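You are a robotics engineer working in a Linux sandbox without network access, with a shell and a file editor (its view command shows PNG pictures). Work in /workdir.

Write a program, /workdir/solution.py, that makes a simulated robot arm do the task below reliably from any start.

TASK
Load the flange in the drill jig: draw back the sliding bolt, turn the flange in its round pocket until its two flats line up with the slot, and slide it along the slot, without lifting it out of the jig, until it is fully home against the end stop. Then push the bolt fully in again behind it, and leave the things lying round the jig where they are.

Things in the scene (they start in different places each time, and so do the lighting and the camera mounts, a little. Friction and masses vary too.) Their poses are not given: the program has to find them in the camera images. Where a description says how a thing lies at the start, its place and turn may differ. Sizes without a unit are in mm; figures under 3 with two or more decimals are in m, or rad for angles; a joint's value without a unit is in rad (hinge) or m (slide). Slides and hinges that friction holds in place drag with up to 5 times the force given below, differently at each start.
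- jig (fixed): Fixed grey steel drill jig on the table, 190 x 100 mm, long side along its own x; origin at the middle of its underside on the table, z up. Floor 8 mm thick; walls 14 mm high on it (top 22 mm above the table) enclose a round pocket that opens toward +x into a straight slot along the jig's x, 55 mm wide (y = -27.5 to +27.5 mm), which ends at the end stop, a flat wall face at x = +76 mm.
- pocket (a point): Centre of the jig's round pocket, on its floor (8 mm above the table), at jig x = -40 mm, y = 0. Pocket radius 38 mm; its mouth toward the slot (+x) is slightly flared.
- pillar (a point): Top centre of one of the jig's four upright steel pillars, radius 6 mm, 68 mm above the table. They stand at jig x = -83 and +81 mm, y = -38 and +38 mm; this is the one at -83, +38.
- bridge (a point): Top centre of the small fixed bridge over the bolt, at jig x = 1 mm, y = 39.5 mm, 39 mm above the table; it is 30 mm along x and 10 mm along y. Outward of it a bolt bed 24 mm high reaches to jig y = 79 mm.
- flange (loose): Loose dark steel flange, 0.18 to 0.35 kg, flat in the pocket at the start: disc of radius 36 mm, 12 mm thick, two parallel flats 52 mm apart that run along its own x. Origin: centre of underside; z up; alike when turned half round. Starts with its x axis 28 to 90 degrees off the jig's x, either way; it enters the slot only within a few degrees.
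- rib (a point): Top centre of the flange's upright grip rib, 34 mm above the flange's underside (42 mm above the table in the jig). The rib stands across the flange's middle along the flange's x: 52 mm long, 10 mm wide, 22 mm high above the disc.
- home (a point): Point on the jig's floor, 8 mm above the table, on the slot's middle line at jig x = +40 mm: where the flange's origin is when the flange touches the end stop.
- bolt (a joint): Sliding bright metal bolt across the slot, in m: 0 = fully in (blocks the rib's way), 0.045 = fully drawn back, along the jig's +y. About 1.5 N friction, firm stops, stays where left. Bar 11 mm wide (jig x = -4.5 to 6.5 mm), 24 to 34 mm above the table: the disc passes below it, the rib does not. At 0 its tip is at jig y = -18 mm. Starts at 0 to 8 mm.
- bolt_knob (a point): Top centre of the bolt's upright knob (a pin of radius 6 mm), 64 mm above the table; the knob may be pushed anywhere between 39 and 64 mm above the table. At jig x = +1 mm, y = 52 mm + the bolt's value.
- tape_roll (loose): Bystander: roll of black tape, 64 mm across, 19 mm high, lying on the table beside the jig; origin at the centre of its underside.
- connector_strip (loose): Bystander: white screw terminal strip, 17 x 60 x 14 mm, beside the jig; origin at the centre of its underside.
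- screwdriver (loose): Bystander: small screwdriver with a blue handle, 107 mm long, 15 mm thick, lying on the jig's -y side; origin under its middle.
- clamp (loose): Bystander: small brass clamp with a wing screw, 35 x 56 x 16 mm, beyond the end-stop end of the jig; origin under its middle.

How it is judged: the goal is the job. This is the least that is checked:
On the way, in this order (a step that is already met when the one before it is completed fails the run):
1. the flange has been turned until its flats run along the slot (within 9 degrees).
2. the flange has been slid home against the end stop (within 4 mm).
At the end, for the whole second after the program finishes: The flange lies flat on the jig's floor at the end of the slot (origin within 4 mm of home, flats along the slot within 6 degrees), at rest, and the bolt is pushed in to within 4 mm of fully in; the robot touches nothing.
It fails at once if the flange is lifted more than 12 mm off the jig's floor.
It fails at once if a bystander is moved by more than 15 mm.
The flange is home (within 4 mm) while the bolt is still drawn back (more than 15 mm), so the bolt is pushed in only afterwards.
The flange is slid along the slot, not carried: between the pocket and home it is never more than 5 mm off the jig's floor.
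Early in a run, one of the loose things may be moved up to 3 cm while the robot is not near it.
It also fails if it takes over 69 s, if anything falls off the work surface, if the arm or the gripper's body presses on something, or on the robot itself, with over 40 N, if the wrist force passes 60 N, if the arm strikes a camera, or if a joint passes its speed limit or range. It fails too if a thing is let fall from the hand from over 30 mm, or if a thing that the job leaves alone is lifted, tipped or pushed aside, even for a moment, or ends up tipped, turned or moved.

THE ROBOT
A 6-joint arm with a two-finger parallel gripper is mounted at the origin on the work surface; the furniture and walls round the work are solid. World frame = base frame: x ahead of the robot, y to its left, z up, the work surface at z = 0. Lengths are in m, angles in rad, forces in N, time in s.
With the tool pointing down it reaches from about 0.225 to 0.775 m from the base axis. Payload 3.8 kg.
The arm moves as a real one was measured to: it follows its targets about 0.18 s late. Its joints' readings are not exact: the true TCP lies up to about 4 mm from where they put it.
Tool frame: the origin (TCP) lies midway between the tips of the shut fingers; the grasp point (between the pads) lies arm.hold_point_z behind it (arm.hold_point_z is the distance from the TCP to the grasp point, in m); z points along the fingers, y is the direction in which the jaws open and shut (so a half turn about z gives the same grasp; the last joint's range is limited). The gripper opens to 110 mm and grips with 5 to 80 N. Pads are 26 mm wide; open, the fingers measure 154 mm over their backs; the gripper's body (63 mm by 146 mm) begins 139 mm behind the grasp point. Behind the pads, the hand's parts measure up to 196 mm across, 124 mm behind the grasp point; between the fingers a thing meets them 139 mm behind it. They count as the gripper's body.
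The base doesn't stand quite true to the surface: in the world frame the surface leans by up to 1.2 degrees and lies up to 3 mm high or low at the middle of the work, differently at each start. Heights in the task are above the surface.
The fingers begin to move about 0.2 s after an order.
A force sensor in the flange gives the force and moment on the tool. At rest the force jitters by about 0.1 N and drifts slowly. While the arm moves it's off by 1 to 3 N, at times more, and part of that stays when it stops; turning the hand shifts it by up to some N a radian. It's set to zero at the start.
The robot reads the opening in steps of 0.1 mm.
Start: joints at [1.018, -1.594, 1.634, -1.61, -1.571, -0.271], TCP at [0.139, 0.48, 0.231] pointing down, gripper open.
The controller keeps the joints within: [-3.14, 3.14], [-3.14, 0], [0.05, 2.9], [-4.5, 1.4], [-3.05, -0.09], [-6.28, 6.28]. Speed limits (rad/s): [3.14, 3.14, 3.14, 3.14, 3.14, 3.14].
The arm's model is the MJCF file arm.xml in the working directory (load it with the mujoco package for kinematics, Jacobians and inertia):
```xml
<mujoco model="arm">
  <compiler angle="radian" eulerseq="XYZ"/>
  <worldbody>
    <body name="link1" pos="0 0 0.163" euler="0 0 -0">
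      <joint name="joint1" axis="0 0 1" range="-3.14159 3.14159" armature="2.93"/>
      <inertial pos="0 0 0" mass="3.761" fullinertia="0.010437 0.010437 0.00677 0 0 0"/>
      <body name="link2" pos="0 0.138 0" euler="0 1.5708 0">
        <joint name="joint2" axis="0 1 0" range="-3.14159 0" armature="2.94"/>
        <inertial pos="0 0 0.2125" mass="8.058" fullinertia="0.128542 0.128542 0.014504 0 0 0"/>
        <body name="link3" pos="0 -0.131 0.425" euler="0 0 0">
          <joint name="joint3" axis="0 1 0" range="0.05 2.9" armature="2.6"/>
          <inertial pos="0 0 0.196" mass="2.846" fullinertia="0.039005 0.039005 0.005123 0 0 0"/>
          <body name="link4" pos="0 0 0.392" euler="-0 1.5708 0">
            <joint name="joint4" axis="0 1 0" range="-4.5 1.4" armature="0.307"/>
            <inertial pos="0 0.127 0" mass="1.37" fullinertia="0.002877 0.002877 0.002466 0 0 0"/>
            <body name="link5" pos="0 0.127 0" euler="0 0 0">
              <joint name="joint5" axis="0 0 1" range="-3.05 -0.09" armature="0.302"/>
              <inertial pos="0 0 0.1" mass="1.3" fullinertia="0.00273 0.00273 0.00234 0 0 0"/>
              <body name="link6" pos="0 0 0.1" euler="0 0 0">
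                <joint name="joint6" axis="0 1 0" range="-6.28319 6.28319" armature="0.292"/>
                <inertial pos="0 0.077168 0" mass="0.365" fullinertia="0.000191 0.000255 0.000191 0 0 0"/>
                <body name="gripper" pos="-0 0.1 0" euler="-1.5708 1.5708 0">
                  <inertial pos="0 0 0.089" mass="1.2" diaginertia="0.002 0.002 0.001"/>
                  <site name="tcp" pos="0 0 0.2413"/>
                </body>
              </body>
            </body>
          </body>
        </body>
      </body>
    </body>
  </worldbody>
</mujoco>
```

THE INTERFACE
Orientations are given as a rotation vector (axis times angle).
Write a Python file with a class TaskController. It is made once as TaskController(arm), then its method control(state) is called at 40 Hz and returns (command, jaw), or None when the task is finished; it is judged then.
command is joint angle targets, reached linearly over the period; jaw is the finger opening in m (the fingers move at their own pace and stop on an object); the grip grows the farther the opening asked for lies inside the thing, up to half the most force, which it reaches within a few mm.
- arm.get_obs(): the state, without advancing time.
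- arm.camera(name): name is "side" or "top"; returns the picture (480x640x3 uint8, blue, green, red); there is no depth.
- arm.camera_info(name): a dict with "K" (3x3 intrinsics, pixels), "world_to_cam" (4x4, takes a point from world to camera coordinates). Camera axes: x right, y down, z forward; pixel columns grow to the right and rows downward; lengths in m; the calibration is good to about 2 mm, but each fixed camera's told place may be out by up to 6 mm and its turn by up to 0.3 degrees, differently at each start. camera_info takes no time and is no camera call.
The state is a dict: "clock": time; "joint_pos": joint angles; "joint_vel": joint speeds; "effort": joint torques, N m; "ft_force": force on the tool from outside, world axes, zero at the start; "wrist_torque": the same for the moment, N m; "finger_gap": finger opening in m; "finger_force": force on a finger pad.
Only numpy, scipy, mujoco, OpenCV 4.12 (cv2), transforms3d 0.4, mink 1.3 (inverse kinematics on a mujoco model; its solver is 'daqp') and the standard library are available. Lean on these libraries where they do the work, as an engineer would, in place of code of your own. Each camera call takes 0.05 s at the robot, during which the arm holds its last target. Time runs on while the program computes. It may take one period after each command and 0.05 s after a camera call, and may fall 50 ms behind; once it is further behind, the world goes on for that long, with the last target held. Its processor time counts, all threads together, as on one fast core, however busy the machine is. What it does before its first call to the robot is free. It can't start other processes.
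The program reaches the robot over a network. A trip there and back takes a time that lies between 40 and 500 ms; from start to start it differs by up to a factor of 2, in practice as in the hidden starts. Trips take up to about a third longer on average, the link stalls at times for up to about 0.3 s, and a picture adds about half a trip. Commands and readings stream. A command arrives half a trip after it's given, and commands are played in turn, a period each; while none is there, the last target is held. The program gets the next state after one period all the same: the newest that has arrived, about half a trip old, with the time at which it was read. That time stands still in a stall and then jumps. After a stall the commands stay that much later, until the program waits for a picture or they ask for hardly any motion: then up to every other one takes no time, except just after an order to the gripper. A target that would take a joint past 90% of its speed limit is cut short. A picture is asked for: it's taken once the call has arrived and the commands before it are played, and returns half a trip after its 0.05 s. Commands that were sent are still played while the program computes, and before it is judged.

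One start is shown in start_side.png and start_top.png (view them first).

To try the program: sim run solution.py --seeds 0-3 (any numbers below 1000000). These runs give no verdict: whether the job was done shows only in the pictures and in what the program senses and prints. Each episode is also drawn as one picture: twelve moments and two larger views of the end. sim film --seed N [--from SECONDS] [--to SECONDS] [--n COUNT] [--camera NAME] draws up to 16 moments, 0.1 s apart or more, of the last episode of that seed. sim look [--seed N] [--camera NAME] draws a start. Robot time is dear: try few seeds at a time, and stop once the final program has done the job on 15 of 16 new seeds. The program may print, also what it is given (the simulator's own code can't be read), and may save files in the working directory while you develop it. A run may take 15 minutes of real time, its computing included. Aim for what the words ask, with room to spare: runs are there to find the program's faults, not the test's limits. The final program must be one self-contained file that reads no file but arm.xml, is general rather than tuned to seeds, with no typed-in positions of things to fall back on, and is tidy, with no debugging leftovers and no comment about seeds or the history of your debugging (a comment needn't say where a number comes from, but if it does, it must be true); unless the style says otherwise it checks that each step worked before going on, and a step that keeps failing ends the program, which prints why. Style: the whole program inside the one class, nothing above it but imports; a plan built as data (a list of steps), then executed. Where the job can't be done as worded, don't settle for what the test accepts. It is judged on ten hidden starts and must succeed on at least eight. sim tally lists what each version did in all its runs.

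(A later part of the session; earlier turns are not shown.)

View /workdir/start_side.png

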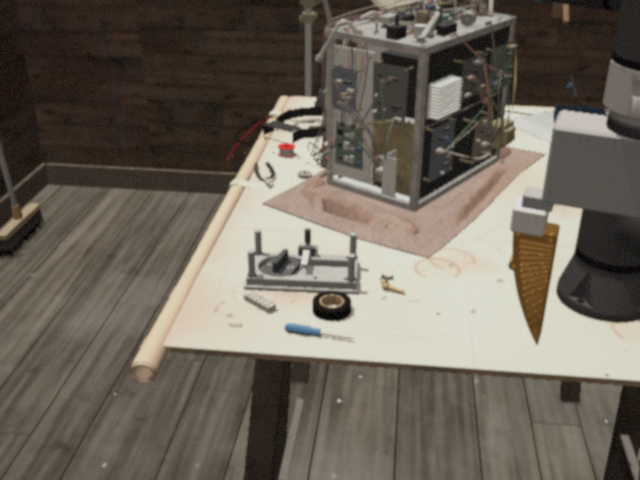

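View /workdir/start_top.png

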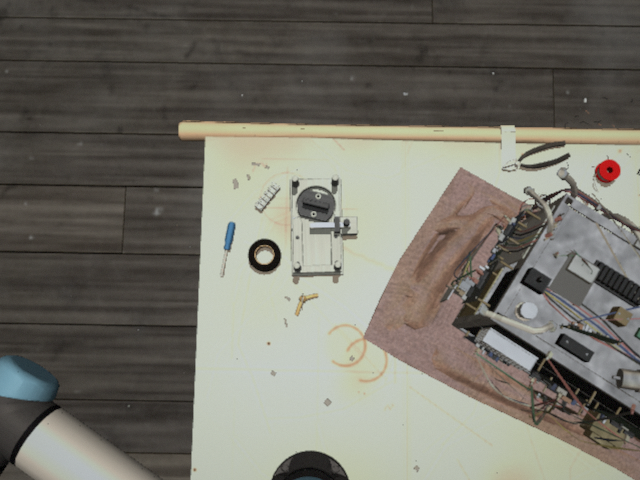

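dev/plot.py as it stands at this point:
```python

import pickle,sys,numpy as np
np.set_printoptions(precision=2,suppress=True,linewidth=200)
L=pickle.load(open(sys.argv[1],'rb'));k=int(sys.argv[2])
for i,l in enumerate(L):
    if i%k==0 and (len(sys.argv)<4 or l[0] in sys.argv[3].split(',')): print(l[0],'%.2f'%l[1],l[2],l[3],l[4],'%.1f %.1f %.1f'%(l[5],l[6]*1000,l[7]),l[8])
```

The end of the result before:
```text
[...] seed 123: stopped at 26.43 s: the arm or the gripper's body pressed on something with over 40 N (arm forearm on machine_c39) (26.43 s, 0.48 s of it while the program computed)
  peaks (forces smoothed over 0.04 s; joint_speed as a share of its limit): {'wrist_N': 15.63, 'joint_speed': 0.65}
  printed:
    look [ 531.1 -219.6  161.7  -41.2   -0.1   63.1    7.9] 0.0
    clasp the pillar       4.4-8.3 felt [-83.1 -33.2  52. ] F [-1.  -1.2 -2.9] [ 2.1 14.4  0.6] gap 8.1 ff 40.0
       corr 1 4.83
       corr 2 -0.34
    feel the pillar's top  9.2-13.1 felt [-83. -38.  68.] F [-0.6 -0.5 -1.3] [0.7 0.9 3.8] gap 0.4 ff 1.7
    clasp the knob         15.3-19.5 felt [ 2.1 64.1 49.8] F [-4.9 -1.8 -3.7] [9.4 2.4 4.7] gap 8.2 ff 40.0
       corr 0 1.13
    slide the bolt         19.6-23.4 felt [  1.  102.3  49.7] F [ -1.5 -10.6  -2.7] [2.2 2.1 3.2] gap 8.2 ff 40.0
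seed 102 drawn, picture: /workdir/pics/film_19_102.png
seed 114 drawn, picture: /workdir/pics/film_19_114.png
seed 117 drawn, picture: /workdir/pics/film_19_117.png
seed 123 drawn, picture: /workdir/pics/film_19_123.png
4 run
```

```bash
cd /workdir; python dev/plot.py data/log_442_152.pk 6 go_over_the_knob,straddle_the_knob,clasp_the_knob | cut -c1-150 | head -70
```

View /workdir/pics/film_19_114.png

View /workdir/pics/film_19_123.png

```text
go_over_the_knob 14.37 [-82.08 -36.87  82.    -0.99] [-83.04 -37.99  76.49] [-0.17  0.52  0.24] 42.0 0.4 0.0 [ 0.01  0.02 -0.01]
go_over_the_knob 14.51 [-76.88 -30.47  82.    -6.56] [-83.09 -37.96  80.67] [-0.09 -0.19  0.29] 42.0 0.4 0.0 [ 0.01  0.03 -0.01]
go_over_the_knob 14.68 [-66.12 -17.23  82.   -18.09] [-82.05 -36.7   81.79] [-0.36 -0.37 -0.49] 42.0 32.7 0.0 [-0.02  0.06  0.01]
go_over_the_knob 14.82 [-50.92   1.48  82.   -34.38] [-77.94 -31.63  81.88] [-0.9  -0.58  1.  ] 42.0 41.5 0.0 [-0.1   0.08  0.01]
go_over_the_knob 14.96 [-33.88  22.44  82.   -52.63] [-69.4  -21.11  81.76] [-0.96  0.35 -0.48] 42.0 41.9 0.0 [-0.22  0.08  0.01]
go_over_the_knob 15.12 [-18.16  41.78  82.   -69.47] [-55.04  -3.45  81.52] [-0.21 -1.16 -0.46] 42.0 42.1 0.0 [-0.46  0.05 -0.  ]
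go_over_the_knob 15.27 [ -6.53  56.09  82.   -81.93] [-38.88  16.45  81.33] [-0.02 -0.6  -0.14] 42.0 42.1 0.0 [-0.7   0.01  0.01]
go_over_the_knob 15.42 [ -0.42  63.62  82.   -88.48] [-23.16  35.81  81.3 ] [-0.09  0.43  1.21] 42.0 42.1 0.0 [-0.95 -0.   -0.04]
go_over_the_knob 15.57 [  1.    65.36  82.   -89.99] [-10.57  51.2   81.46] [-0.66  0.56  1.25] 42.0 42.1 0.0 [-1.12 -0.02 -0.05]
straddle_the_knob 15.72 [  1.    65.36  79.69 -90.  ] [-2.85 60.53 81.69] [-0.72 -0.68 -0.26] 42.0 42.1 0.0 [-1.24 -0.02 -0.05]
straddle_the_knob 15.87 [  1.    65.36  67.3  -90.  ] [ 0.1  64.23 81.85] [-1.1  -0.04  0.64] 42.0 42.1 0.0 [-1.26  0.01 -0.04]
straddle_the_knob 16.00 [  1.    65.36  53.69 -90.  ] [ 0.66 65.11 79.55] [-1.08  0.34  1.36] 42.0 42.1 0.0 [-1.24  0.02 -0.01]
straddle_the_knob 16.17 [  1.    65.36  50.   -90.  ] [ 0.79 65.35 68.18] [-0.34  1.44  0.21] 42.0 42.1 0.0 [-1.29  0.02 -0.01]
clasp_the_knob 16.32 [  1.    65.36  50.   -90.  ] [ 1.02 65.34 56.32] [-0.22  0.97  0.32] 42.0 42.1 0.0 [-1.35  0.03 -0.01]
clasp_the_knob 16.48 [  1.    65.36  50.   -90.  ] [ 1.07 65.35 51.18] [-0.89  0.52  0.79] 42.0 42.1 0.0 [-1.31  0.02  0.  ]
clasp_the_knob 16.62 [  1.    65.36  50.   -90.  ] [ 1.03 65.36 50.21] [-0.74  0.9   0.47] 42.0 42.1 0.0 [-1.3   0.04 -0.01]
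clasp_the_knob 16.77 [  1.    65.36  50.   -90.  ] [ 1.01 65.36 50.04] [-0.23  0.06  0.22] 41.6 42.1 0.0 [-1.29  0.03 -0.  ]
clasp_the_knob 16.92 [  1.    65.36  50.   -90.  ] [ 1.   65.36 50.01] [-0.22 -0.28 -0.34] 39.2 42.1 0.0 [-1.29  0.03 -0.01]
clasp_the_knob 17.07 [  1.01  65.36  50.   -90.  ] [ 1.   65.36 50.  ] [-0.01 -0.16  0.6 ] 36.8 42.1 0.0 [-1.29  0.02 -0.01]
clasp_the_knob 17.22 [  1.01  65.36  50.   -90.  ] [ 1.   65.37 50.  ] [ 0.07 -0.2  -0.01] 34.4 40.1 0.0 [-1.3   0.03 -0.01]
clasp_the_knob 17.36 [  1.01  65.36  50.   -90.  ] [ 1.01 65.37 50.  ] [-0.11 -0.21  0.03] 32.0 38.4 0.0 [-1.29  0.03 -0.01]
clasp_the_knob 17.52 [  1.01  65.36  50.   -90.  ] [ 1.01 65.36 50.  ] [-0.06  0.01 -0.09] 29.6 35.9 0.0 [-1.3   0.01 -0.  ]
clasp_the_knob 17.65 [  1.01  65.36  50.   -90.  ] [ 1.01 65.36 50.  ] [ 0.06 -0.22 -0.24] 27.2 33.8 0.0 [-1.29  0.04 -0.01]
clasp_the_knob 17.81 [  1.02  65.36  50.   -90.  ] [ 1.01 65.36 50.  ] [ 0.18  0.15 -0.31] 24.8 31.2 0.0 [-1.3   0.02  0.  ]
clasp_the_knob 17.97 [  1.01  65.36  50.   -90.  ] [ 1.01 65.36 50.  ] [ 0.   -0.15  0.02] 22.4 28.6 0.0 [-1.28  0.03 -0.  ]
clasp_the_knob 18.10 [  1.02  65.36  50.   -90.  ] [ 1.01 65.36 50.  ] [ 0.16 -0.51 -0.21] 20.0 26.6 0.0 [-1.3   0.02  0.  ]
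clasp_the_knob 18.27 [  1.02  65.36  50.   -90.  ] [ 1.01 65.36 50.  ] [-0.05  0.23 -0.34] 17.6 23.8 0.0 [-1.3   0.03 -0.  ]
clasp_the_knob 18.42 [  1.02  65.36  50.   -90.  ] [ 1.02 65.36 50.  ] [ 0.09  0.14 -0.04] 15.2 21.5 0.0 [-1.29  0.02  0.01]
clasp_the_knob 18.56 [  1.02  65.36  50.   -90.  ] [ 1.03 65.36 50.  ] [ 0.05  0.13 -0.26] 12.8 19.2 0.1 [-1.28 -0.02 -0.04]
clasp_the_knob 18.72 [  1.36  65.36  50.   -90.  ] [ 1.31 65.39 49.87] [ 4.19 -0.26  0.84] 10.4 16.7 1.9 [-1.23 -1.07 -0.63]
clasp_the_knob 18.86 [  2.21  65.36  50.   -90.  ] [ 1.93 65.47 49.67] [11.07 -1.78  4.21] 8.0 14.5 5.6 [-1.05 -3.22 -1.86]
clasp_the_knob 19.01 [  3.38  65.36  50.   -90.  ] [ 2.81 65.59 49.51] [16.92 -2.33  7.28] 7.0 12.2 8.7 [-0.85 -5.01 -2.9 ]
clasp_the_knob 19.18 [  4.63  65.36  50.   -90.  ] [ 3.93 65.62 49.46] [19.24 -3.13  8.68] 7.0 9.6 12.3 [-0.75 -5.69 -3.28]
clasp_the_knob 19.32 [  5.03  65.36  50.   -90.  ] [ 4.44 65.57 49.58] [9.49 0.71 1.86] 7.0 8.1 40.0 [-0.85 -2.89 -1.68]
clasp_the_knob 19.46 [  4.81  65.36  50.   -90.  ] [ 4.77 65.52 49.68] [-0.87  4.57 -5.92] 7.0 8.1 39.9 [-0.94  0.24  0.1 ]
clasp_the_knob 19.62 [  4.62  65.36  50.   -90.  ] [ 4.89 65.42 49.72] [-5.1   4.76 -8.81] 7.0 8.1 39.9 [-1.22  1.4   0.78]
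clasp_the_knob 19.77 [  4.6   65.36  50.   -90.  ] [ 4.85 65.4  49.71] [-3.87  4.32 -8.02] 7.0 8.1 39.9 [-1.23  1.1   0.6 ]
clasp_the_knob 19.92 [  4.62  65.36  50.   -90.  ] [ 4.8  65.38 49.69] [-2.81  3.48 -6.09] 7.0 8.1 39.9 [-1.29  0.68  0.36]
clasp_the_knob 20.05 [  4.65  65.36  50.   -90.  ] [ 4.79 65.38 49.69] [-2.22  3.23 -6.17] 7.0 8.1 39.9 [-1.3   0.61  0.32]
clasp_the_knob 20.21 [  4.64  65.36  50.   -90.  ] [ 4.8  65.38 49.68] [-2.53  3.53 -6.39] 7.0 8.1 39.9 [-1.3   0.66  0.34]
clasp_the_knob 20.27 [  4.65  65.36  50.   -90.  ] [ 4.8  65.38 49.69] [-2.56  3.5  -6.48] 7.0 8.1 39.9 [-1.3   0.68  0.36]
clasp_the_knob 20.52 [  4.65  65.36  50.   -90.  ] [ 4.8  65.38 49.69] [-2.47  3.32 -6.93] 7.0 8.1 39.9 [-1.29  0.69  0.36]
clasp_the_knob 20.64 [  4.65  65.36  50.   -90.  ] [ 4.8  65.38 49.68] [-2.56  3.5  -6.41] 7.0 8.1 39.9 [-1.29  0.7   0.37]
clasp_the_knob 20.82 [  4.65  65.36  50.   -90.  ] [ 4.8  65.38 49.69] [-2.5   3.36 -6.72] 7.0 8.1 39.9 [-1.3   0.73  0.39]
clasp_the_knob 20.97 [  4.64  65.36  50.   -90.  ] [ 4.81 65.38 49.69] [-2.8   3.29 -6.5 ] 7.0 8.1 39.9 [-1.29  0.71  0.38]
clasp_the_knob 21.12 [  4.64  65.36  50.   -90.  ] [ 4.81 65.39 49.69] [-2.69  3.25 -6.7 ] 7.0 8.1 39.9 [-1.3   0.71  0.38]
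clasp_the_knob 21.26 [  4.64  65.36  50.   -90.  ] [ 4.8  65.38 49.69] [-2.67  3.87 -6.39] 7.0 8.1 39.9 [-1.29  0.7   0.37]
clasp_the_knob 21.41 [  4.65  65.36  50.   -90.  ] [ 4.8  65.39 49.69] [-2.49  3.65 -6.56] 7.0 8.1 39.9 [-1.28  0.69  0.36]
clasp_the_knob 21.57 [  4.64  65.36  50.   -90.  ] [ 4.8  65.38 49.69] [-2.26  3.91 -6.36] 7.0 8.1 39.9 [-1.29  0.7   0.36]
clasp_the_knob 21.71 [  4.65  65.36  50.   -90.  ] [ 4.8  65.38 49.69] [-2.52  3.38 -6.31] 7.0 8.1 39.9 [-1.29  0.7   0.36]
clasp_the_knob 21.86 [  4.65  65.36  50.   -90.  ] [ 4.8  65.39 49.69] [-2.51  3.52 -6.52] 7.0 8.1 39.9 [-1.3   0.68  0.38]
clasp_the_knob 22.02 [  4.8   65.38  49.69 -90.  ] [ 4.8  65.39 49.69] [-2.81  3.6  -6.72] 26.0 8.1 39.9 [-1.3   0.7   0.38]
clasp_the_knob 22.17 [  4.8   65.38  49.69 -90.  ] [ 4.81 65.4  49.66] [-2.6   2.98 -5.68] 26.0 8.1 39.9 [-1.27  0.65  0.34]
clasp_the_knob 22.32 [  4.8   65.38  49.69 -90.  ] [ 4.82 65.43 49.66] [-0.48  0.11 -0.56] 26.0 14.9 0.0 [-1.3   0.04  0.  ]
clasp_the_knob 22.44 [  4.8   65.38  49.69 -90.  ] [ 4.8  65.39 49.7 ] [-0.37  0.14 -0.71] 26.0 25.2 0.0 [-1.29  0.02  0.  ]
clasp_the_knob 22.62 [  4.8   65.38  49.69 -90.  ] [ 4.8  65.38 49.69] [ 0.03 -0.24 -0.34] 26.0 26.0 0.0 [-1.29  0.04 -0.01]
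clasp_the_knob 22.77 [  4.8   65.38  52.02 -90.  ] [ 4.8  65.39 49.69] [-0.47 -0.3  -0.4 ] 26.0 26.0 0.0 [-1.31  0.04 -0.  ]
clasp_the_knob 22.91 [  4.8   65.38  64.53 -90.  ] [ 4.81 65.38 49.73] [-0.26 -0.45 -0.41] 26.0 26.0 0.0 [-1.29  0.03  0.01]
clasp_the_knob 23.07 [  4.8   65.38  78.27 -90.  ] [ 4.93 65.35 52.84] [ 0.22  0.16 -1.74] 26.0 26.0 0.0 [-1.34  0.02 -0.01]
clasp_the_knob 23.23 [  4.8   65.38  82.   -90.  ] [ 4.8  65.38 64.32] [ 0.22  0.1  -1.25] 26.0 26.0 0.0 [-1.29  0.03 -0.  ]
clasp_the_knob 23.37 [  5.35  64.54  82.2  -90.  ] [ 4.61 65.43 75.57] [ 0.22 -0.67 -0.09] 26.0 26.0 0.0 [-1.23  0.03 -0.  ]
clasp_the_knob 23.52 [  8.87  59.14  83.48 -90.  ] [ 4.69 65.36 80.71] [ 0.27  0.12 -0.37] 26.0 26.0 0.0 [-1.28  0.02 -0.01]
clasp_the_knob 23.68 [ 17.38  46.07  86.57 -90.  ] [ 5.68 64.01 82.08] [ 0.32  0.36 -1.29] 26.0 26.0 0.0 [-1.25  0.05  0.01]
clasp_the_knob 23.82 [ 32.03  23.56  91.89 -90.  ] [ 9.41 58.35 83.56] [-0.04  1.2  -1.23] 26.0 26.0 0.0 [-1.24  0.07  0.01]
clasp_the_knob 23.97 [ 53.2   -8.95  99.58 -90.  ] [17.17 46.35 86.39] [-0.06  1.32 -0.61] 26.0 26.0 0.0 [-1.18  0.09  0.03]
clasp_the_knob 24.10 [ 80.6  -51.01 109.52 -90.  ] [29.07 27.65 90.86] [ 0.12  1.3  -1.17] 26.0 26.0 0.0 [-1.13  0.1   0.03]
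clasp_the_knob 24.25 [ 113.38 -101.36  121.43  -90.  ] [48.29 -2.71 98.06] [-0.79  0.23  0.55] 26.0 26.0 0.0 [-1.08  0.09  0.02]
clasp_the_knob 24.41 [ 150.33 -158.1   134.84  -90.  ] [ 75.13 -45.24 108.04] [-1.73  0.08 -2.12] 26.0 26.0 0.0 [-1.02  0.08  0.02]
clasp_the_knob 24.57 [ 189.88 -218.84  149.21  -90.  ] [107.93 -97.28 120.13] [ 0.17  1.6  -0.12] 26.0 26.0 0.0 [-0.93  0.06  0.01]
clasp_the_knob 24.72 [ 230.33 -280.95  163.89  -90.  ] [ 143.41 -153.32  133.1 ] [-0.46  0.58 -0.4 ] 26.0 26.0 0.0 [-0.84  0.04  0.01]
```

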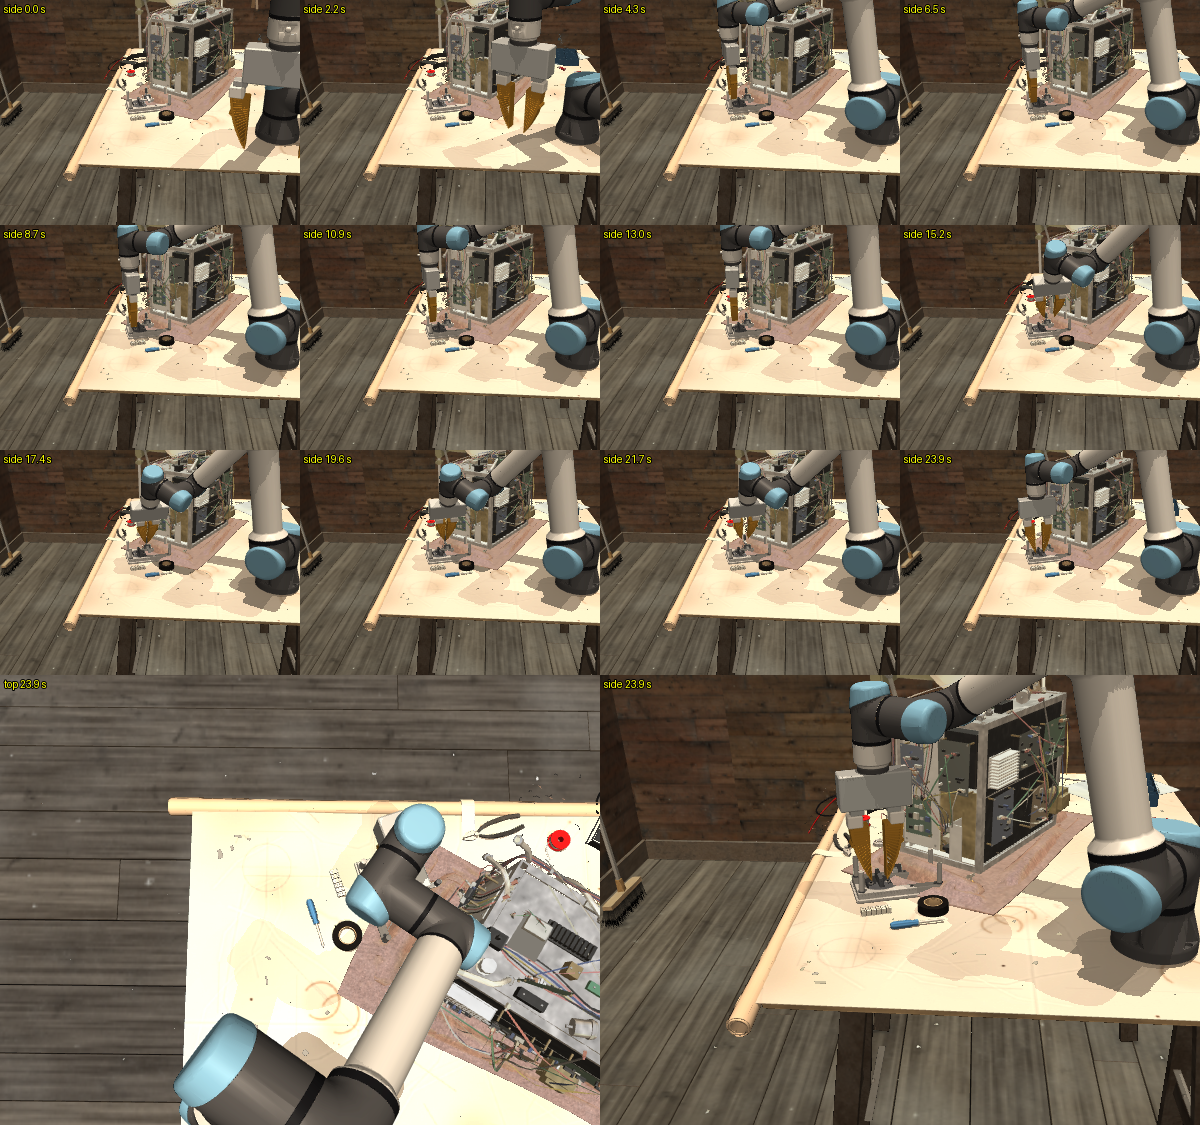

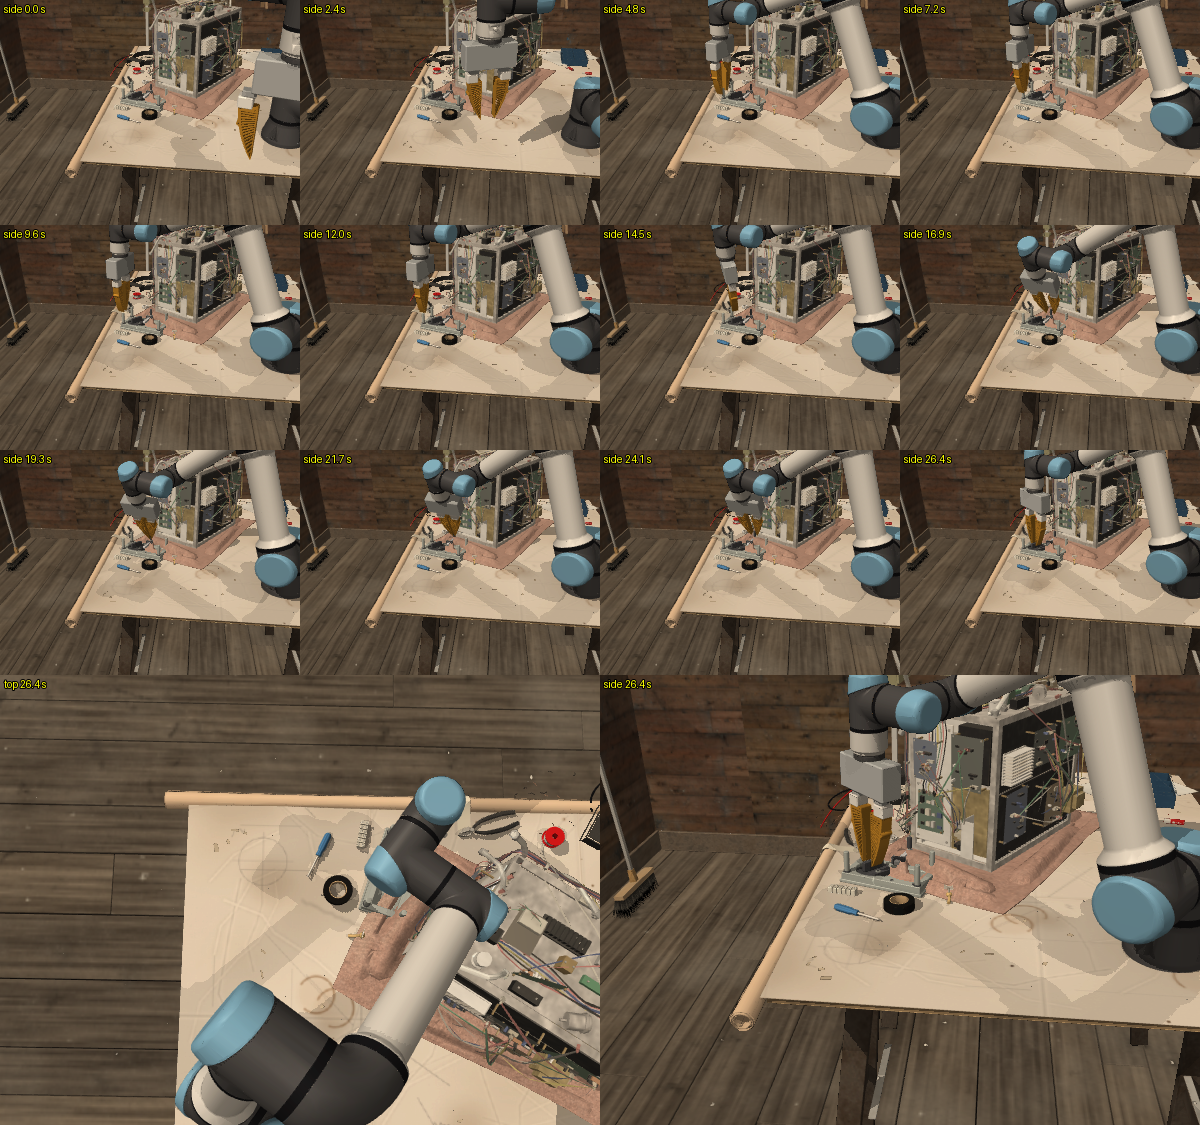

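```bash
cd /workdir; python - <<'E'
import pickle,glob,cv2,numpy as np
d=pickle.load(open(sorted(glob.glob('data/g*.pkl'))[4],'rb'))
a=d['top'][0][130:450,420:640];b=d['side'][0][0:230,290:540]
a=cv2.resize(a,None,fx=4,fy=4,interpolation=cv2.INTER_CUBIC);b=cv2.resize(b,None,fx=4,fy=4,interpolation=cv2.INTER_CUBIC)
cv2.imwrite('z.png',np.hstack([a,np.pad(b,((0,360),(0,0),(0,0)))]))
E
for c in front wrist free; do sim look --seed 4 --camera $c 2>&1 | tail -1; done
```

View /workdir/z.png

```text
refused: cameras: side, top
refused: cameras: side, top
refused: cameras: side, top
```

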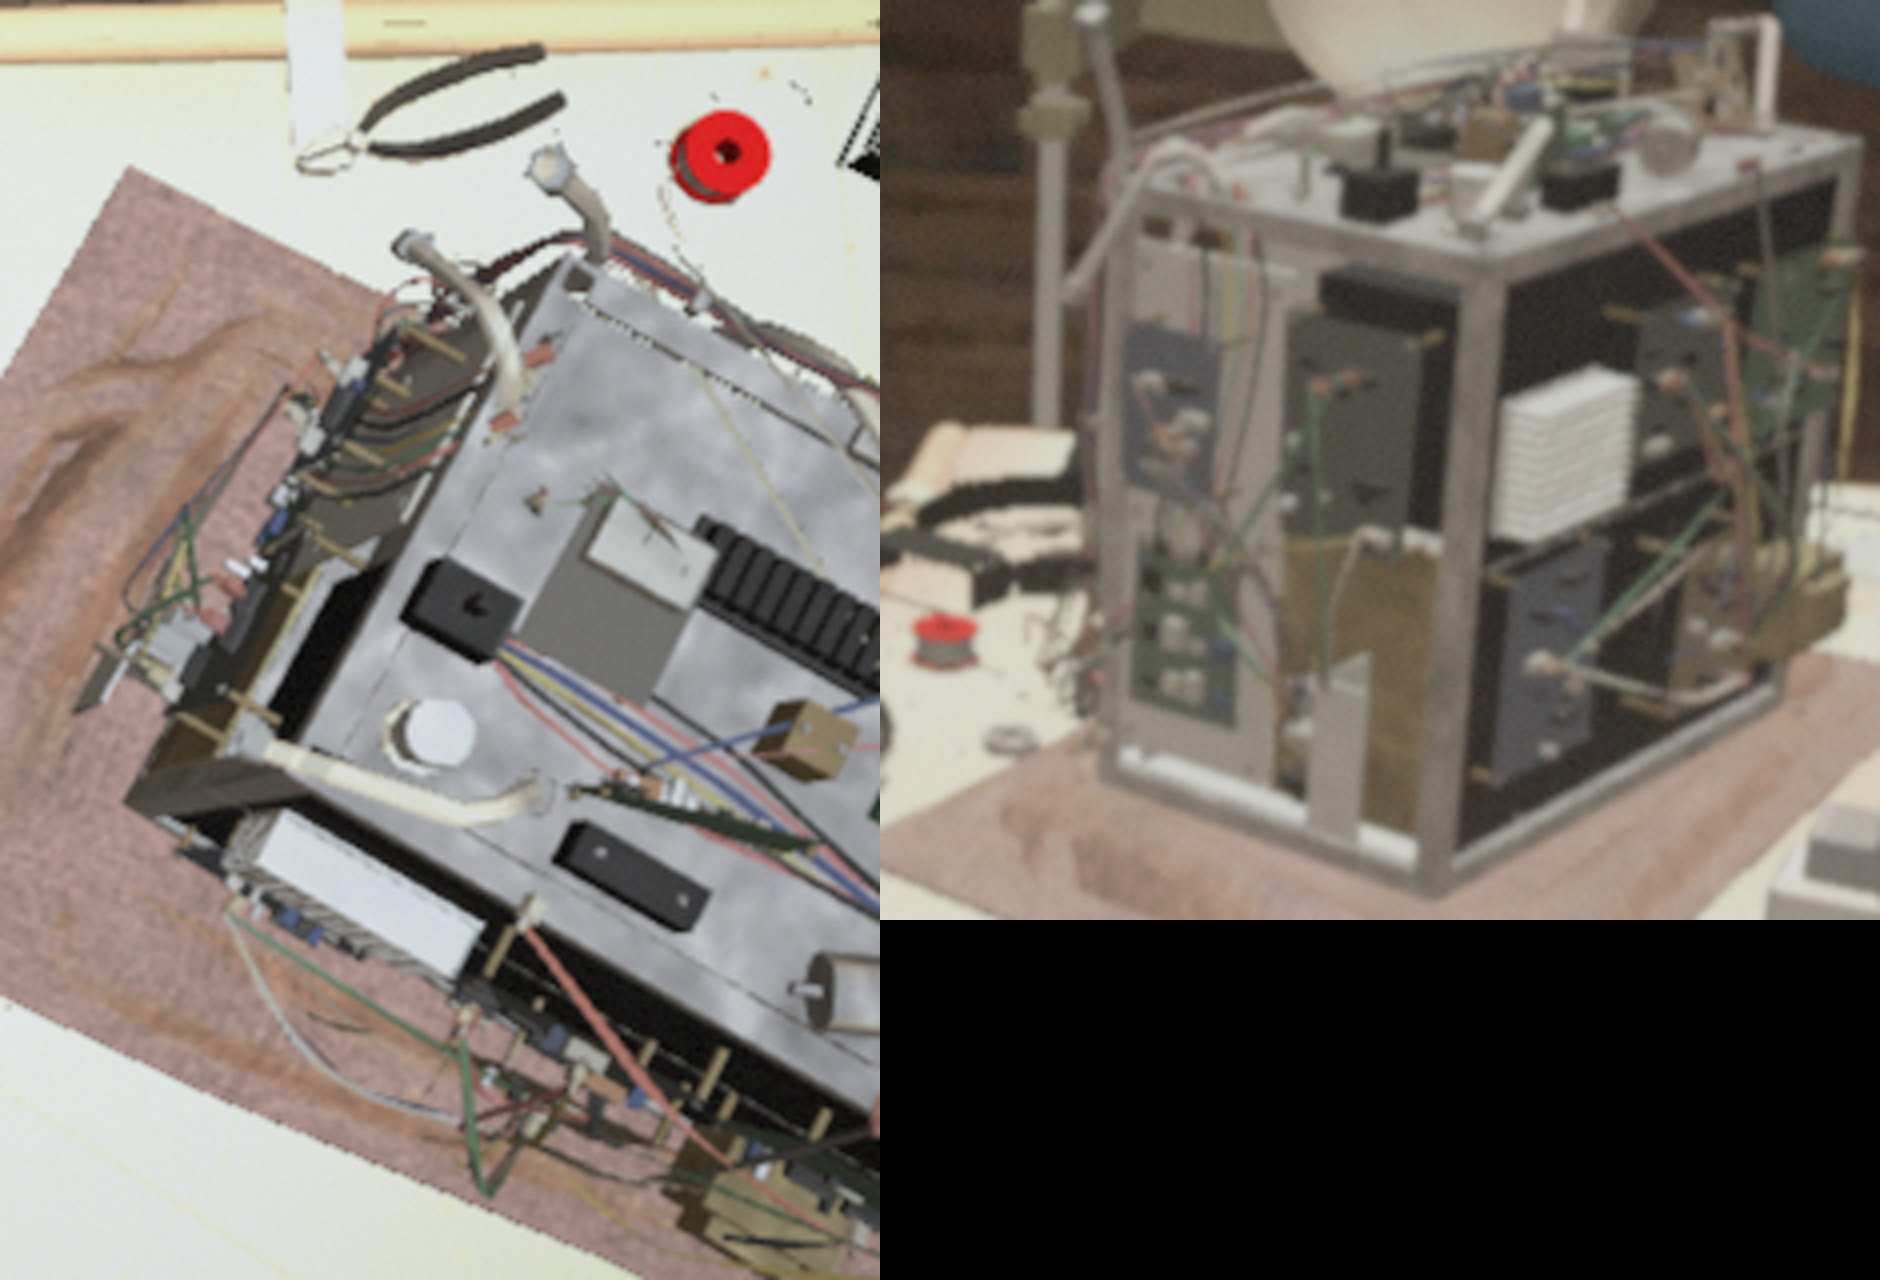

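```bash
cd /workdir; python - <<'E'
import pickle,glob,numpy as np
d=pickle.load(open(sorted(glob.glob('data/g*.pkl'))[4],'rb'))
def ray(n,u,v):
    c=d[n][1];T=np.linalg.inv(c['world_to_cam']);r=T[:3,:3]@np.linalg.solve(c['K'],[u,v,1]);return T[:3,3],r/np.linalg.norm(r)
def tri(n,a,b):
    o1,r1=ray('top',420+a[0]/4-.4,130+a[1]/4-.4);o2,r2=ray('side',290+(b[0]-880)/4-.4,b[1]/4-.4)
    t=np.linalg.lstsq(np.c_[r1,-r2],o2-o1,rcond=None)[0];p=(o1+t[0]*r1+o2+t[1]*r2)/2;q=p[:2]-[.31,-.26]
    print(n,p.round(3),'err %.3f'%np.linalg.norm(o1+t[0]*r1-o2-t[1]*r2),'along %.3f out %.3f'%(q@[.83,-.56],q@[.56,.83]))
tri('near top',(275,770),(1485,268));tri('far top',(568,252),(1125,195));tri('near bot',(125,800),(1440,895))
tri('pipe1 end',(412,245),(1075,295));tri('pipe1 arch',(497,335),(1175,145));tri('pipe2 end',(550,168),(1090,12))
tri('pipe3 end',(243,742),(1472,222));tri('pipe3 top',(470,812),(1540,120));tri('black box',(478,603),(1385,130))
tri('board',(180,718),(1415,340));tri('board2',(405,330),(1130,335));tri('plate',(78,712),(1368,655));tri('white',(440,732),(1478,165))
E
```

```text
near top [ 0.317 -0.256  0.334] err 0.011 along 0.003 out 0.007
far top [ 0.5   -0.379  0.326] err 0.004 along 0.224 out 0.007
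near bot [ 0.31  -0.26   0.019] err 0.005 along 0.000 out -0.000
pipe1 end [ 0.515 -0.333  0.286] err 0.008 along 0.211 out 0.054
pipe1 arch [ 0.468 -0.339  0.361] err 0.012 along 0.175 out 0.023
pipe2 end [ 0.513 -0.342  0.419] err 0.010 along 0.215 out 0.046
pipe3 end [ 0.326 -0.24   0.358] err 0.009 along 0.001 out 0.026
pipe3 top [ 0.299 -0.307  0.391] err 0.010 along 0.017 out -0.045
black box [ 0.37  -0.319  0.379] err 0.010 along 0.083 out -0.015
board [ 0.341 -0.229  0.306] err 0.018 along 0.008 out 0.043
board2 [ 0.486 -0.333  0.269] err 0.010 along 0.187 out 0.037
plate [ 0.35  -0.217  0.159] err 0.016 along 0.009 out 0.058
white [ 0.326 -0.305  0.369] err 0.008 along 0.039 out -0.029
```

```bash
cd /workdir; cat > dev/clear.py <<'E'
import numpy as np
from scipy.spatial.transform import Rotation as Rot
A=np.array([[.83,-.56,0],[.56,.83,0],[0,0,1]]);A/=np.linalg.norm(A,axis=1)[:,None];O=np.array([.31,-.26,0])
BOX=[((0,.228),(-.4,.007),(0,.338)),((.0,.2),(-.4,.045),(0,.31)),((-.04,0),(-.4,-.02),(0,.28)),((0,.2),(-.4,-.01),(0,.38)),((-.01,.02),(-.06,.033),(.33,.375)),((.165,.22),(0,.06),(.28,.368)),((.205,.24),(0,.055),(.33,.43))]
BOX=np.array(BOX)
def dist(P):
    q=(P-O)@A.T
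    d=np.maximum(BOX[None,:,:,0]-q[:,None],q[:,None]-BOX[None,:,:,1])
    return (np.linalg.norm(np.maximum(d,0),axis=2)+np.minimum(d.max(2),0)).min(1)
def clear(tip,up,jaw):
    w3=tip+.3413*up;r=np.hypot(*w3[:2]);q1=np.arctan2(w3[1],w3[0])-np.arcsin(.134/r)
    n=np.array([-np.sin(q1),np.cos(q1),0]);rad=np.array([np.cos(q1),np.sin(q1),0])
    a5=np.cross(n,up);a5/=np.linalg.norm(a5)
    w2=w3-.1*a5;w1=w2-.127*n
    s=np.array([0,0,.163])+.007*n;v=w1-s;L=np.linalg.norm(v);ang=np.arctan2(v[2],v@rad)+np.arccos((.425**2+L*L-.392**2)/(2*.425*L))
    el=s+.425*(np.cos(ang)*rad+np.sin(ang)*np.array([0,0,1]))
    t=np.linspace(0,1,12)[:,None];seg=lambda a,b:a+t*(b-a)
    arm=min(dist(seg(w1-.03*n,w2)).min()-.045,dist(seg(w1,el)).min()-.042,dist(seg(w3,w3-.12*up)).min()-.042)
    x=np.cross(jaw,up)
    body=np.array([tip+h*up+a*.073*jaw+b*.032*x for h in(.15,.19,.23) for a in np.linspace(-1,1,7) for b in(-1,1)])
    return min(arm,dist(body).min())
def C(j,p,phi,th,yaw=None):
    J=Rot.from_euler('z',j[2],degrees=True);f,t=np.radians([phi,th])
    up=np.array([np.cos(f)*np.sin(t),np.sin(f)*np.sin(t),np.cos(t)])
    y=np.radians(phi if yaw is None else yaw);jaw=np.array([-np.sin(y),np.cos(y),0]);jaw-=up*(jaw@up);jaw/=np.linalg.norm(jaw)
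    return 1000*clear(np.array([j[0],j[1],0])/1000+J.apply(np.array(p)/1000),J.apply(up),J.apply(jaw))
if __name__=='__main__':
    np.set_printoptions(precision=0,suppress=True,linewidth=200)
    for n,j,dx in(('114',(477,-212,197),-12),('117',(504,-220,174),-7),('123',(531,-220,162),1),('6',(532,-131,175),0),('102',(442,-152,169),4)):
        print(n,np.array([C(j,[-40,0,26],0,0),C(j,[-40,0,45],0,0),C(j,[40,0,26],0,0),C(j,[1,101,50],270,30),C(j,[-83,-38,52],0,0)]))
    rng=np.random.default_rng(0);Js=np.c_[rng.uniform(440,555,400),rng.uniform(-225,15,400),rng.uniform(148,216,400)]
    def rep(n,c): c=np.array(c);print('%-28s hit %.1f%% <10: %.1f%% min %.0f'%(n,100*np.mean(c<0),100*np.mean(c<10),c.min()))
    for th in(30,35,40,45): rep('knob %d'%th,[C(j,[1,101,50],270,th) for j in Js])
    rep('pillar',[C(j,[-83,-38,52],0,0) for j in Js]);rep('pillar lean',[C(j,[-83,-38,52],270,30) for j in Js]);rep('pillar lean x',[C(j,[-83,-38,52],180,20) for j in Js])
    for x in(-40,40):
        rep('x=%d upright'%x,[C(j,[x,0,26],0,0) for j in Js])
        for th in(15,20,25,30,40):
            for phi in(180,225,270,315,360): rep('x=%d phi %d th %d'%(x,phi,th),[C(j,[x,0,29],phi,th) for j in Js])
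            rep('   best of +-x',[max(C(j,[x,0,29],0,th),C(j,[x,0,29],180,th)) for j in Js])
E
python dev/clear.py
```

```text
114 [-32. -28. -30. -11.  -4.]
117 [-29. -28. -47. -34.  18.]
123 [-23. -22. -52. -17. -10.]
6 [ 23.  25. -30.  29.  52.]
102 [-42. -33.  23.  11.  -8.]
knob 30                      hit 24.8% <10: 29.5% min -51
knob 35                      hit 13.8% <10: 20.2% min -40
knob 40                      hit 6.8% <10: 12.2% min -26
knob 45                      hit 2.2% <10: 5.8% min -12
pillar                       hit 9.0% <10: 14.5% min -27
pillar lean                  hit 0.0% <10: 0.0% min 54
pillar lean x                hit 5.2% <10: 8.0% min -60
x=-40 upright                hit 34.0% <10: 42.5% min -58
x=-40 phi 180 th 15          hit 16.2% <10: 22.8% min -41
x=-40 phi 225 th 15          hit 3.0% <10: 6.8% min -30
x=-40 phi 270 th 15          hit 7.2% <10: 13.2% min -29
x=-40 phi 315 th 15          hit 23.0% <10: 30.8% min -52
x=-40 phi 360 th 15          hit 40.5% <10: 47.0% min -60
   best of +-x               hit 14.8% <10: 20.5% min -35
x=-40 phi 180 th 20          hit 17.8% <10: 25.2% min -55
x=-40 phi 225 th 20          hit 2.0% <10: 4.0% min -37
x=-40 phi 270 th 20          hit 2.5% <10: 5.8% min -10
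x=-40 phi 315 th 20          hit 13.5% <10: 23.0% min -38
x=-40 phi 360 th 20          hit 31.2% <10: 40.2% min -56
   best of +-x               hit 9.5% <10: 16.5% min -33
x=-40 phi 180 th 25          hit 19.2% <10: 23.8% min -62
x=-40 phi 225 th 25          hit 1.8% <10: 2.5% min -37
x=-40 phi 270 th 25          hit 0.0% <10: 0.5% min 7
x=-40 phi 315 th 25          hit 5.2% <10: 10.0% min -33
x=-40 phi 360 th 25          hit 25.5% <10: 33.0% min -54
   best of +-x               hit 8.0% <10: 12.5% min -21
x=-40 phi 180 th 30          hit 14.8% <10: 19.0% min -62
x=-40 phi 225 th 30          hit 1.2% <10: 1.8% min -20
x=-40 phi 270 th 30          hit 0.0% <10: 0.0% min 25
x=-40 phi 315 th 30          hit 1.0% <10: 4.5% min -12
x=-40 phi 360 th 30          hit 24.8% <10: 32.8% min -72
   best of +-x               hit 3.5% <10: 7.5% min -14
x=-40 phi 180 th 40          hit 8.8% <10: 12.0% min -58
x=-40 phi 225 th 40          hit 0.0% <10: 0.0% min 16
x=-40 phi 270 th 40          hit 0.0% <10: 0.0% min 56
x=-40 phi 315 th 40          hit 0.2% <10: 1.0% min -12
x=-40 phi 360 th 40          hit 25.2% <10: 29.5% min -87
   best of +-x               hit 1.0% <10: 2.8% min -14
x=40 upright                 hit 41.0% <10: 48.2% min -54
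x=40 phi 180 th 15           hit 28.2% <10: 38.2% min -52
x=40 phi 225 th 15           hit 17.5% <10: 24.2% min -48
x=40 phi 270 th 15           hit 11.0% <10: 18.2% min -36
x=40 phi 315 th 15           hit 8.5% <10: 13.8% min -51
x=40 phi 360 th 15           hit 21.5% <10: 26.5% min -75
   best of +-x               hit 14.5% <10: 20.2% min -52
x=40 phi 180 th 20           hit 20.5% <10: 29.5% min -42
x=40 phi 225 th 20           hit 8.0% <10: 13.2% min -32
x=40 phi 270 th 20           hit 3.0% <10: 8.8% min -30
x=40 phi 315 th 20           hit 6.0% <10: 9.5% min -54
x=40 phi 360 th 20           hit 22.8% <10: 28.5% min -89
   best of +-x               hit 9.5% <10: 16.2% min -37
x=40 phi 180 th 25           hit 17.5% <10: 26.2% min -45
x=40 phi 225 th 25           hit 2.2% <10: 3.8% min -16
x=40 phi 270 th 25           hit 0.2% <10: 2.2% min -18
x=40 phi 315 th 25           hit 6.0% <10: 9.2% min -57
x=40 phi 360 th 25           hit 26.5% <10: 33.0% min -99
   best of +-x               hit 7.0% <10: 15.0% min -33
x=40 phi 180 th 30           hit 18.8% <10: 25.5% min -51
x=40 phi 225 th 30           hit 0.5% <10: 1.8% min -2
x=40 phi 270 th 30           hit 0.2% <10: 0.2% min -6
x=40 phi 315 th 30           hit 6.2% <10: 9.5% min -57
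x=40 phi 360 th 30           hit 31.0% <10: 36.8% min -100
   best of +-x               hit 7.0% <10: 14.0% min -41
x=40 phi 180 th 40           hit 19.8% <10: 23.8% min -59
x=40 phi 225 th 40           hit 0.0% <10: 0.0% min 11
x=40 phi 270 th 40           hit 0.0% <10: 0.0% min 14
x=40 phi 315 th 40           hit 5.0% <10: 8.5% min -46
x=40 phi 360 th 40           hit 33.8% <10: 38.8% min -115
   best of +-x               hit 6.5% <10: 10.8% min -22
```

```bash
cd /workdir; cat > dev/fing.py <<'E'
import sys;sys.path.insert(0,'dev');sys.path.insert(0,'.')
import pickle,glob,cv2,numpy as np,mujoco
d=pickle.load(open(sorted(glob.glob('data/g*.pkl'))[7],'rb'));im,c=d['side']
m=mujoco.MjModel.from_xml_path('arm.xml');D=mujoco.MjData(m);D.qpos[:]=d['st']['joint_pos'];mujoco.mj_forward(m,D)
p=D.site_xpos[0];R=D.site_xmat[0].reshape(3,3)
out=[]
for x in(-.013,.013):
    ys,zs=np.meshgrid(np.arange(-120,120,.25),np.arange(-150,20,.25))
    P=p+x*R[:,0]+ys[...,None]/1e3*R[:,1]+zs[...,None]/1e3*R[:,2]
    q=(P@c['world_to_cam'][:3,:3].T+c['world_to_cam'][:3,3])@c['K'].T
    o=cv2.remap(im,(q[...,0]/q[...,2]).astype('f4'),(q[...,1]/q[...,2]).astype('f4'),cv2.INTER_CUBIC);o[::40]=o[::40]//2;o[:,::40]=o[:,::40]//2;out.append(o)
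cv2.imwrite('z.png',np.hstack(out))
E
python dev/fing.py
cat > dev/clear2.py <<'E'
import sys;sys.path.insert(0,'dev')
from clear import *
np.set_printoptions(precision=0,suppress=True,linewidth=200)
rng=np.random.default_rng(0);Js=np.c_[rng.uniform(440,555,400),rng.uniform(-225,15,400),rng.uniform(148,216,400)]
def rep(n,c): c=np.array(c);print('%-28s hit %.1f%% <-10: %.1f%% min %.0f'%(n,100*np.mean(c<0),100*np.mean(c<-10),c.min()))
def rz(h):h=np.radians(h);return np.array([[np.cos(h),-np.sin(h)],[np.sin(h),np.cos(h)]])
def tip(x,h,off,z): return [*(np.array([x,0])+rz(h)@[0,off]),z]
def fingers(t,h,th,gap):
    R=Rot.from_euler('xz',[th,h],degrees=True)
    P=np.array([[s*(gap/2+f*np.interp(l,[0,10,38,70,120],[3,10,22,33,43])),w,l] for s in(-1,1) for l in np.arange(0,90,2) for w in np.linspace(-13,13,9) for f in(0,.5,1)])
    P=R.apply(P)+t;r=[]
    for c in((-83,-38),(-83,38),(81,-38),(81,38)):
        r.append(np.hypot(np.maximum(np.hypot(*(P[:,:2]-c).T)-6,-9).clip(0),(P[:,2]-68).clip(0)).min())
    for b in([[-14,34.5,0],[16,44.5,39]],[[-4.5,27,24],[6.5,100,34]]):
        r.append(np.linalg.norm(np.maximum(b[0]-P,P-b[1]).clip(0),axis=1).min())
    return min(r)
for z,ph,th in((52,180,0),(56,180,0),(56,180,10),(56,180,15),(52,225,30),(68,180,0)): rep(f'pillar {z} {ph} {th}',[C(j,[-83,-38,z],ph,th) for j in Js])
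for th,off,z in((30,10,33),(35,12,34),(40,14,35)):
    print('across',th,[(h,int(fingers(tip(-40,h,off,z),h,th,24)),int(fingers(tip(-40,h,off,z),h,th,10))) for h in range(-62,62,10)])
    for h in(-62,-45,50,55,60): rep(f'  h {h}',[C(j,tip(-40,h,off,z),270+h,th) for j in Js])
for th,off,z in((25,8,35),(28,8,35),(30,9,36)):
    print('along',th,[(h,int(fingers(tip(-40,h,off,z),h,th,64)),int(fingers(tip(-40,h,off,z),h,th,52))) for h in range(-45,11,5)],'home',fingers(tip(40,0,off,z),0,th,64))
    rep('  -35',[C(j,tip(-40,-35,off,z),235,th) for j in Js]);rep('  home',[C(j,tip(40,0,off,z),270,th) for j in Js])
rep('knob',[C(j,[1,103,53],270,45) for j in Js]);rep('knob up',[C(j,[1,103,82],270,45) for j in Js])
E
python dev/clear2.py
```

View /workdir/z.png

```text
pillar 52 180 0              hit 9.0% <-10: 3.2% min -27
pillar 56 180 0              hit 8.0% <-10: 2.8% min -23
pillar 56 180 10             hit 3.8% <-10: 1.8% min -35
pillar 56 180 15             hit 4.2% <-10: 3.5% min -48
pillar 52 225 30             hit 0.0% <-10: 0.0% min 22
pillar 68 180 0              hit 3.8% <-10: 0.8% min -11
across 30 [(-62, 10, 17), (-52, 14, 20), (-42, 17, 21), (-32, 18, 20), (-22, 17, 18), (-12, 13, 12), (-2, 7, 9), (8, 5, 11), (18, 9, 15), (28, 13, 20), (38, 16, 23), (48, 17, 24), (58, 18, 24)]
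  h -62                      hit 3.2% <-10: 2.8% min -53
  h -45                      hit 1.8% <-10: 0.8% min -27
  h 50                       hit 3.8% <-10: 1.0% min -23
  h 55                       hit 5.5% <-10: 2.0% min -30
  h 60                       hit 5.2% <-10: 2.8% min -36
across 35 [(-62, 10, 16), (-52, 14, 19), (-42, 17, 19), (-32, 17, 17), (-22, 14, 15), (-12, 11, 10), (-2, 4, 7), (8, 3, 9), (18, 8, 15), (28, 13, 20), (38, 16, 23), (48, 18, 24), (58, 18, 24)]
  h -62                      hit 2.8% <-10: 2.2% min -42
  h -45                      hit 0.5% <-10: 0.0% min -10
  h 50                       hit 0.5% <-10: 0.2% min -19
  h 55                       hit 2.0% <-10: 0.5% min -25
  h 60                       hit 3.5% <-10: 1.5% min -36
across 40 [(-62, 9, 15), (-52, 14, 15), (-42, 16, 15), (-32, 14, 14), (-22, 11, 11), (-12, 8, 7), (-2, 2, 5), (8, 2, 8), (18, 8, 14), (28, 13, 19), (38, 16, 23), (48, 18, 25), (58, 17, 23)]
  h -62                      hit 1.5% <-10: 1.2% min -27
  h -45                      hit 0.0% <-10: 0.0% min 6
  h 50                       hit 0.8% <-10: 0.2% min -23
  h 55                       hit 2.2% <-10: 0.8% min -30
  h 60                       hit 2.5% <-10: 2.0% min -36
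along 25 [(-45, 0, 4), (-40, 0, 5), (-35, 0, 5), (-30, 1, 6), (-25, 3, 7), (-20, 5, 10), (-15, 7, 11), (-10, 9, 13), (-5, 12, 12), (0, 9, 9), (5, 5, 6), (10, 3, 2)] home 9.69975782658978
  -35                        hit 1.0% <-10: 0.5% min -24
  home                       hit 0.8% <-10: 0.2% min -25
along 28 [(-45, 0, 4), (-40, 0, 5), (-35, 0, 5), (-30, 2, 6), (-25, 4, 9), (-20, 6, 11), (-15, 8, 12), (-10, 10, 13), (-5, 10, 10), (0, 6, 7), (5, 3, 4), (10, 1, 0)] home 7.325189012217792
  -35                        hit 0.8% <-10: 0.5% min -18
  home                       hit 0.2% <-10: 0.2% min -18
along 30 [(-45, 0, 4), (-40, 0, 5), (-35, 0, 6), (-30, 2, 7), (-25, 4, 9), (-20, 6, 10), (-15, 7, 12), (-10, 10, 12), (-5, 10, 9), (0, 6, 7), (5, 3, 4), (10, 1, 0)] home 7.022687905581456
  -35                        hit 0.5% <-10: 0.2% min -10
  home                       hit 0.2% <-10: 0.2% min -14
knob                         hit 2.2% <-10: 0.8% min -14
knob up                      hit 2.2% <-10: 0.8% min -14
```

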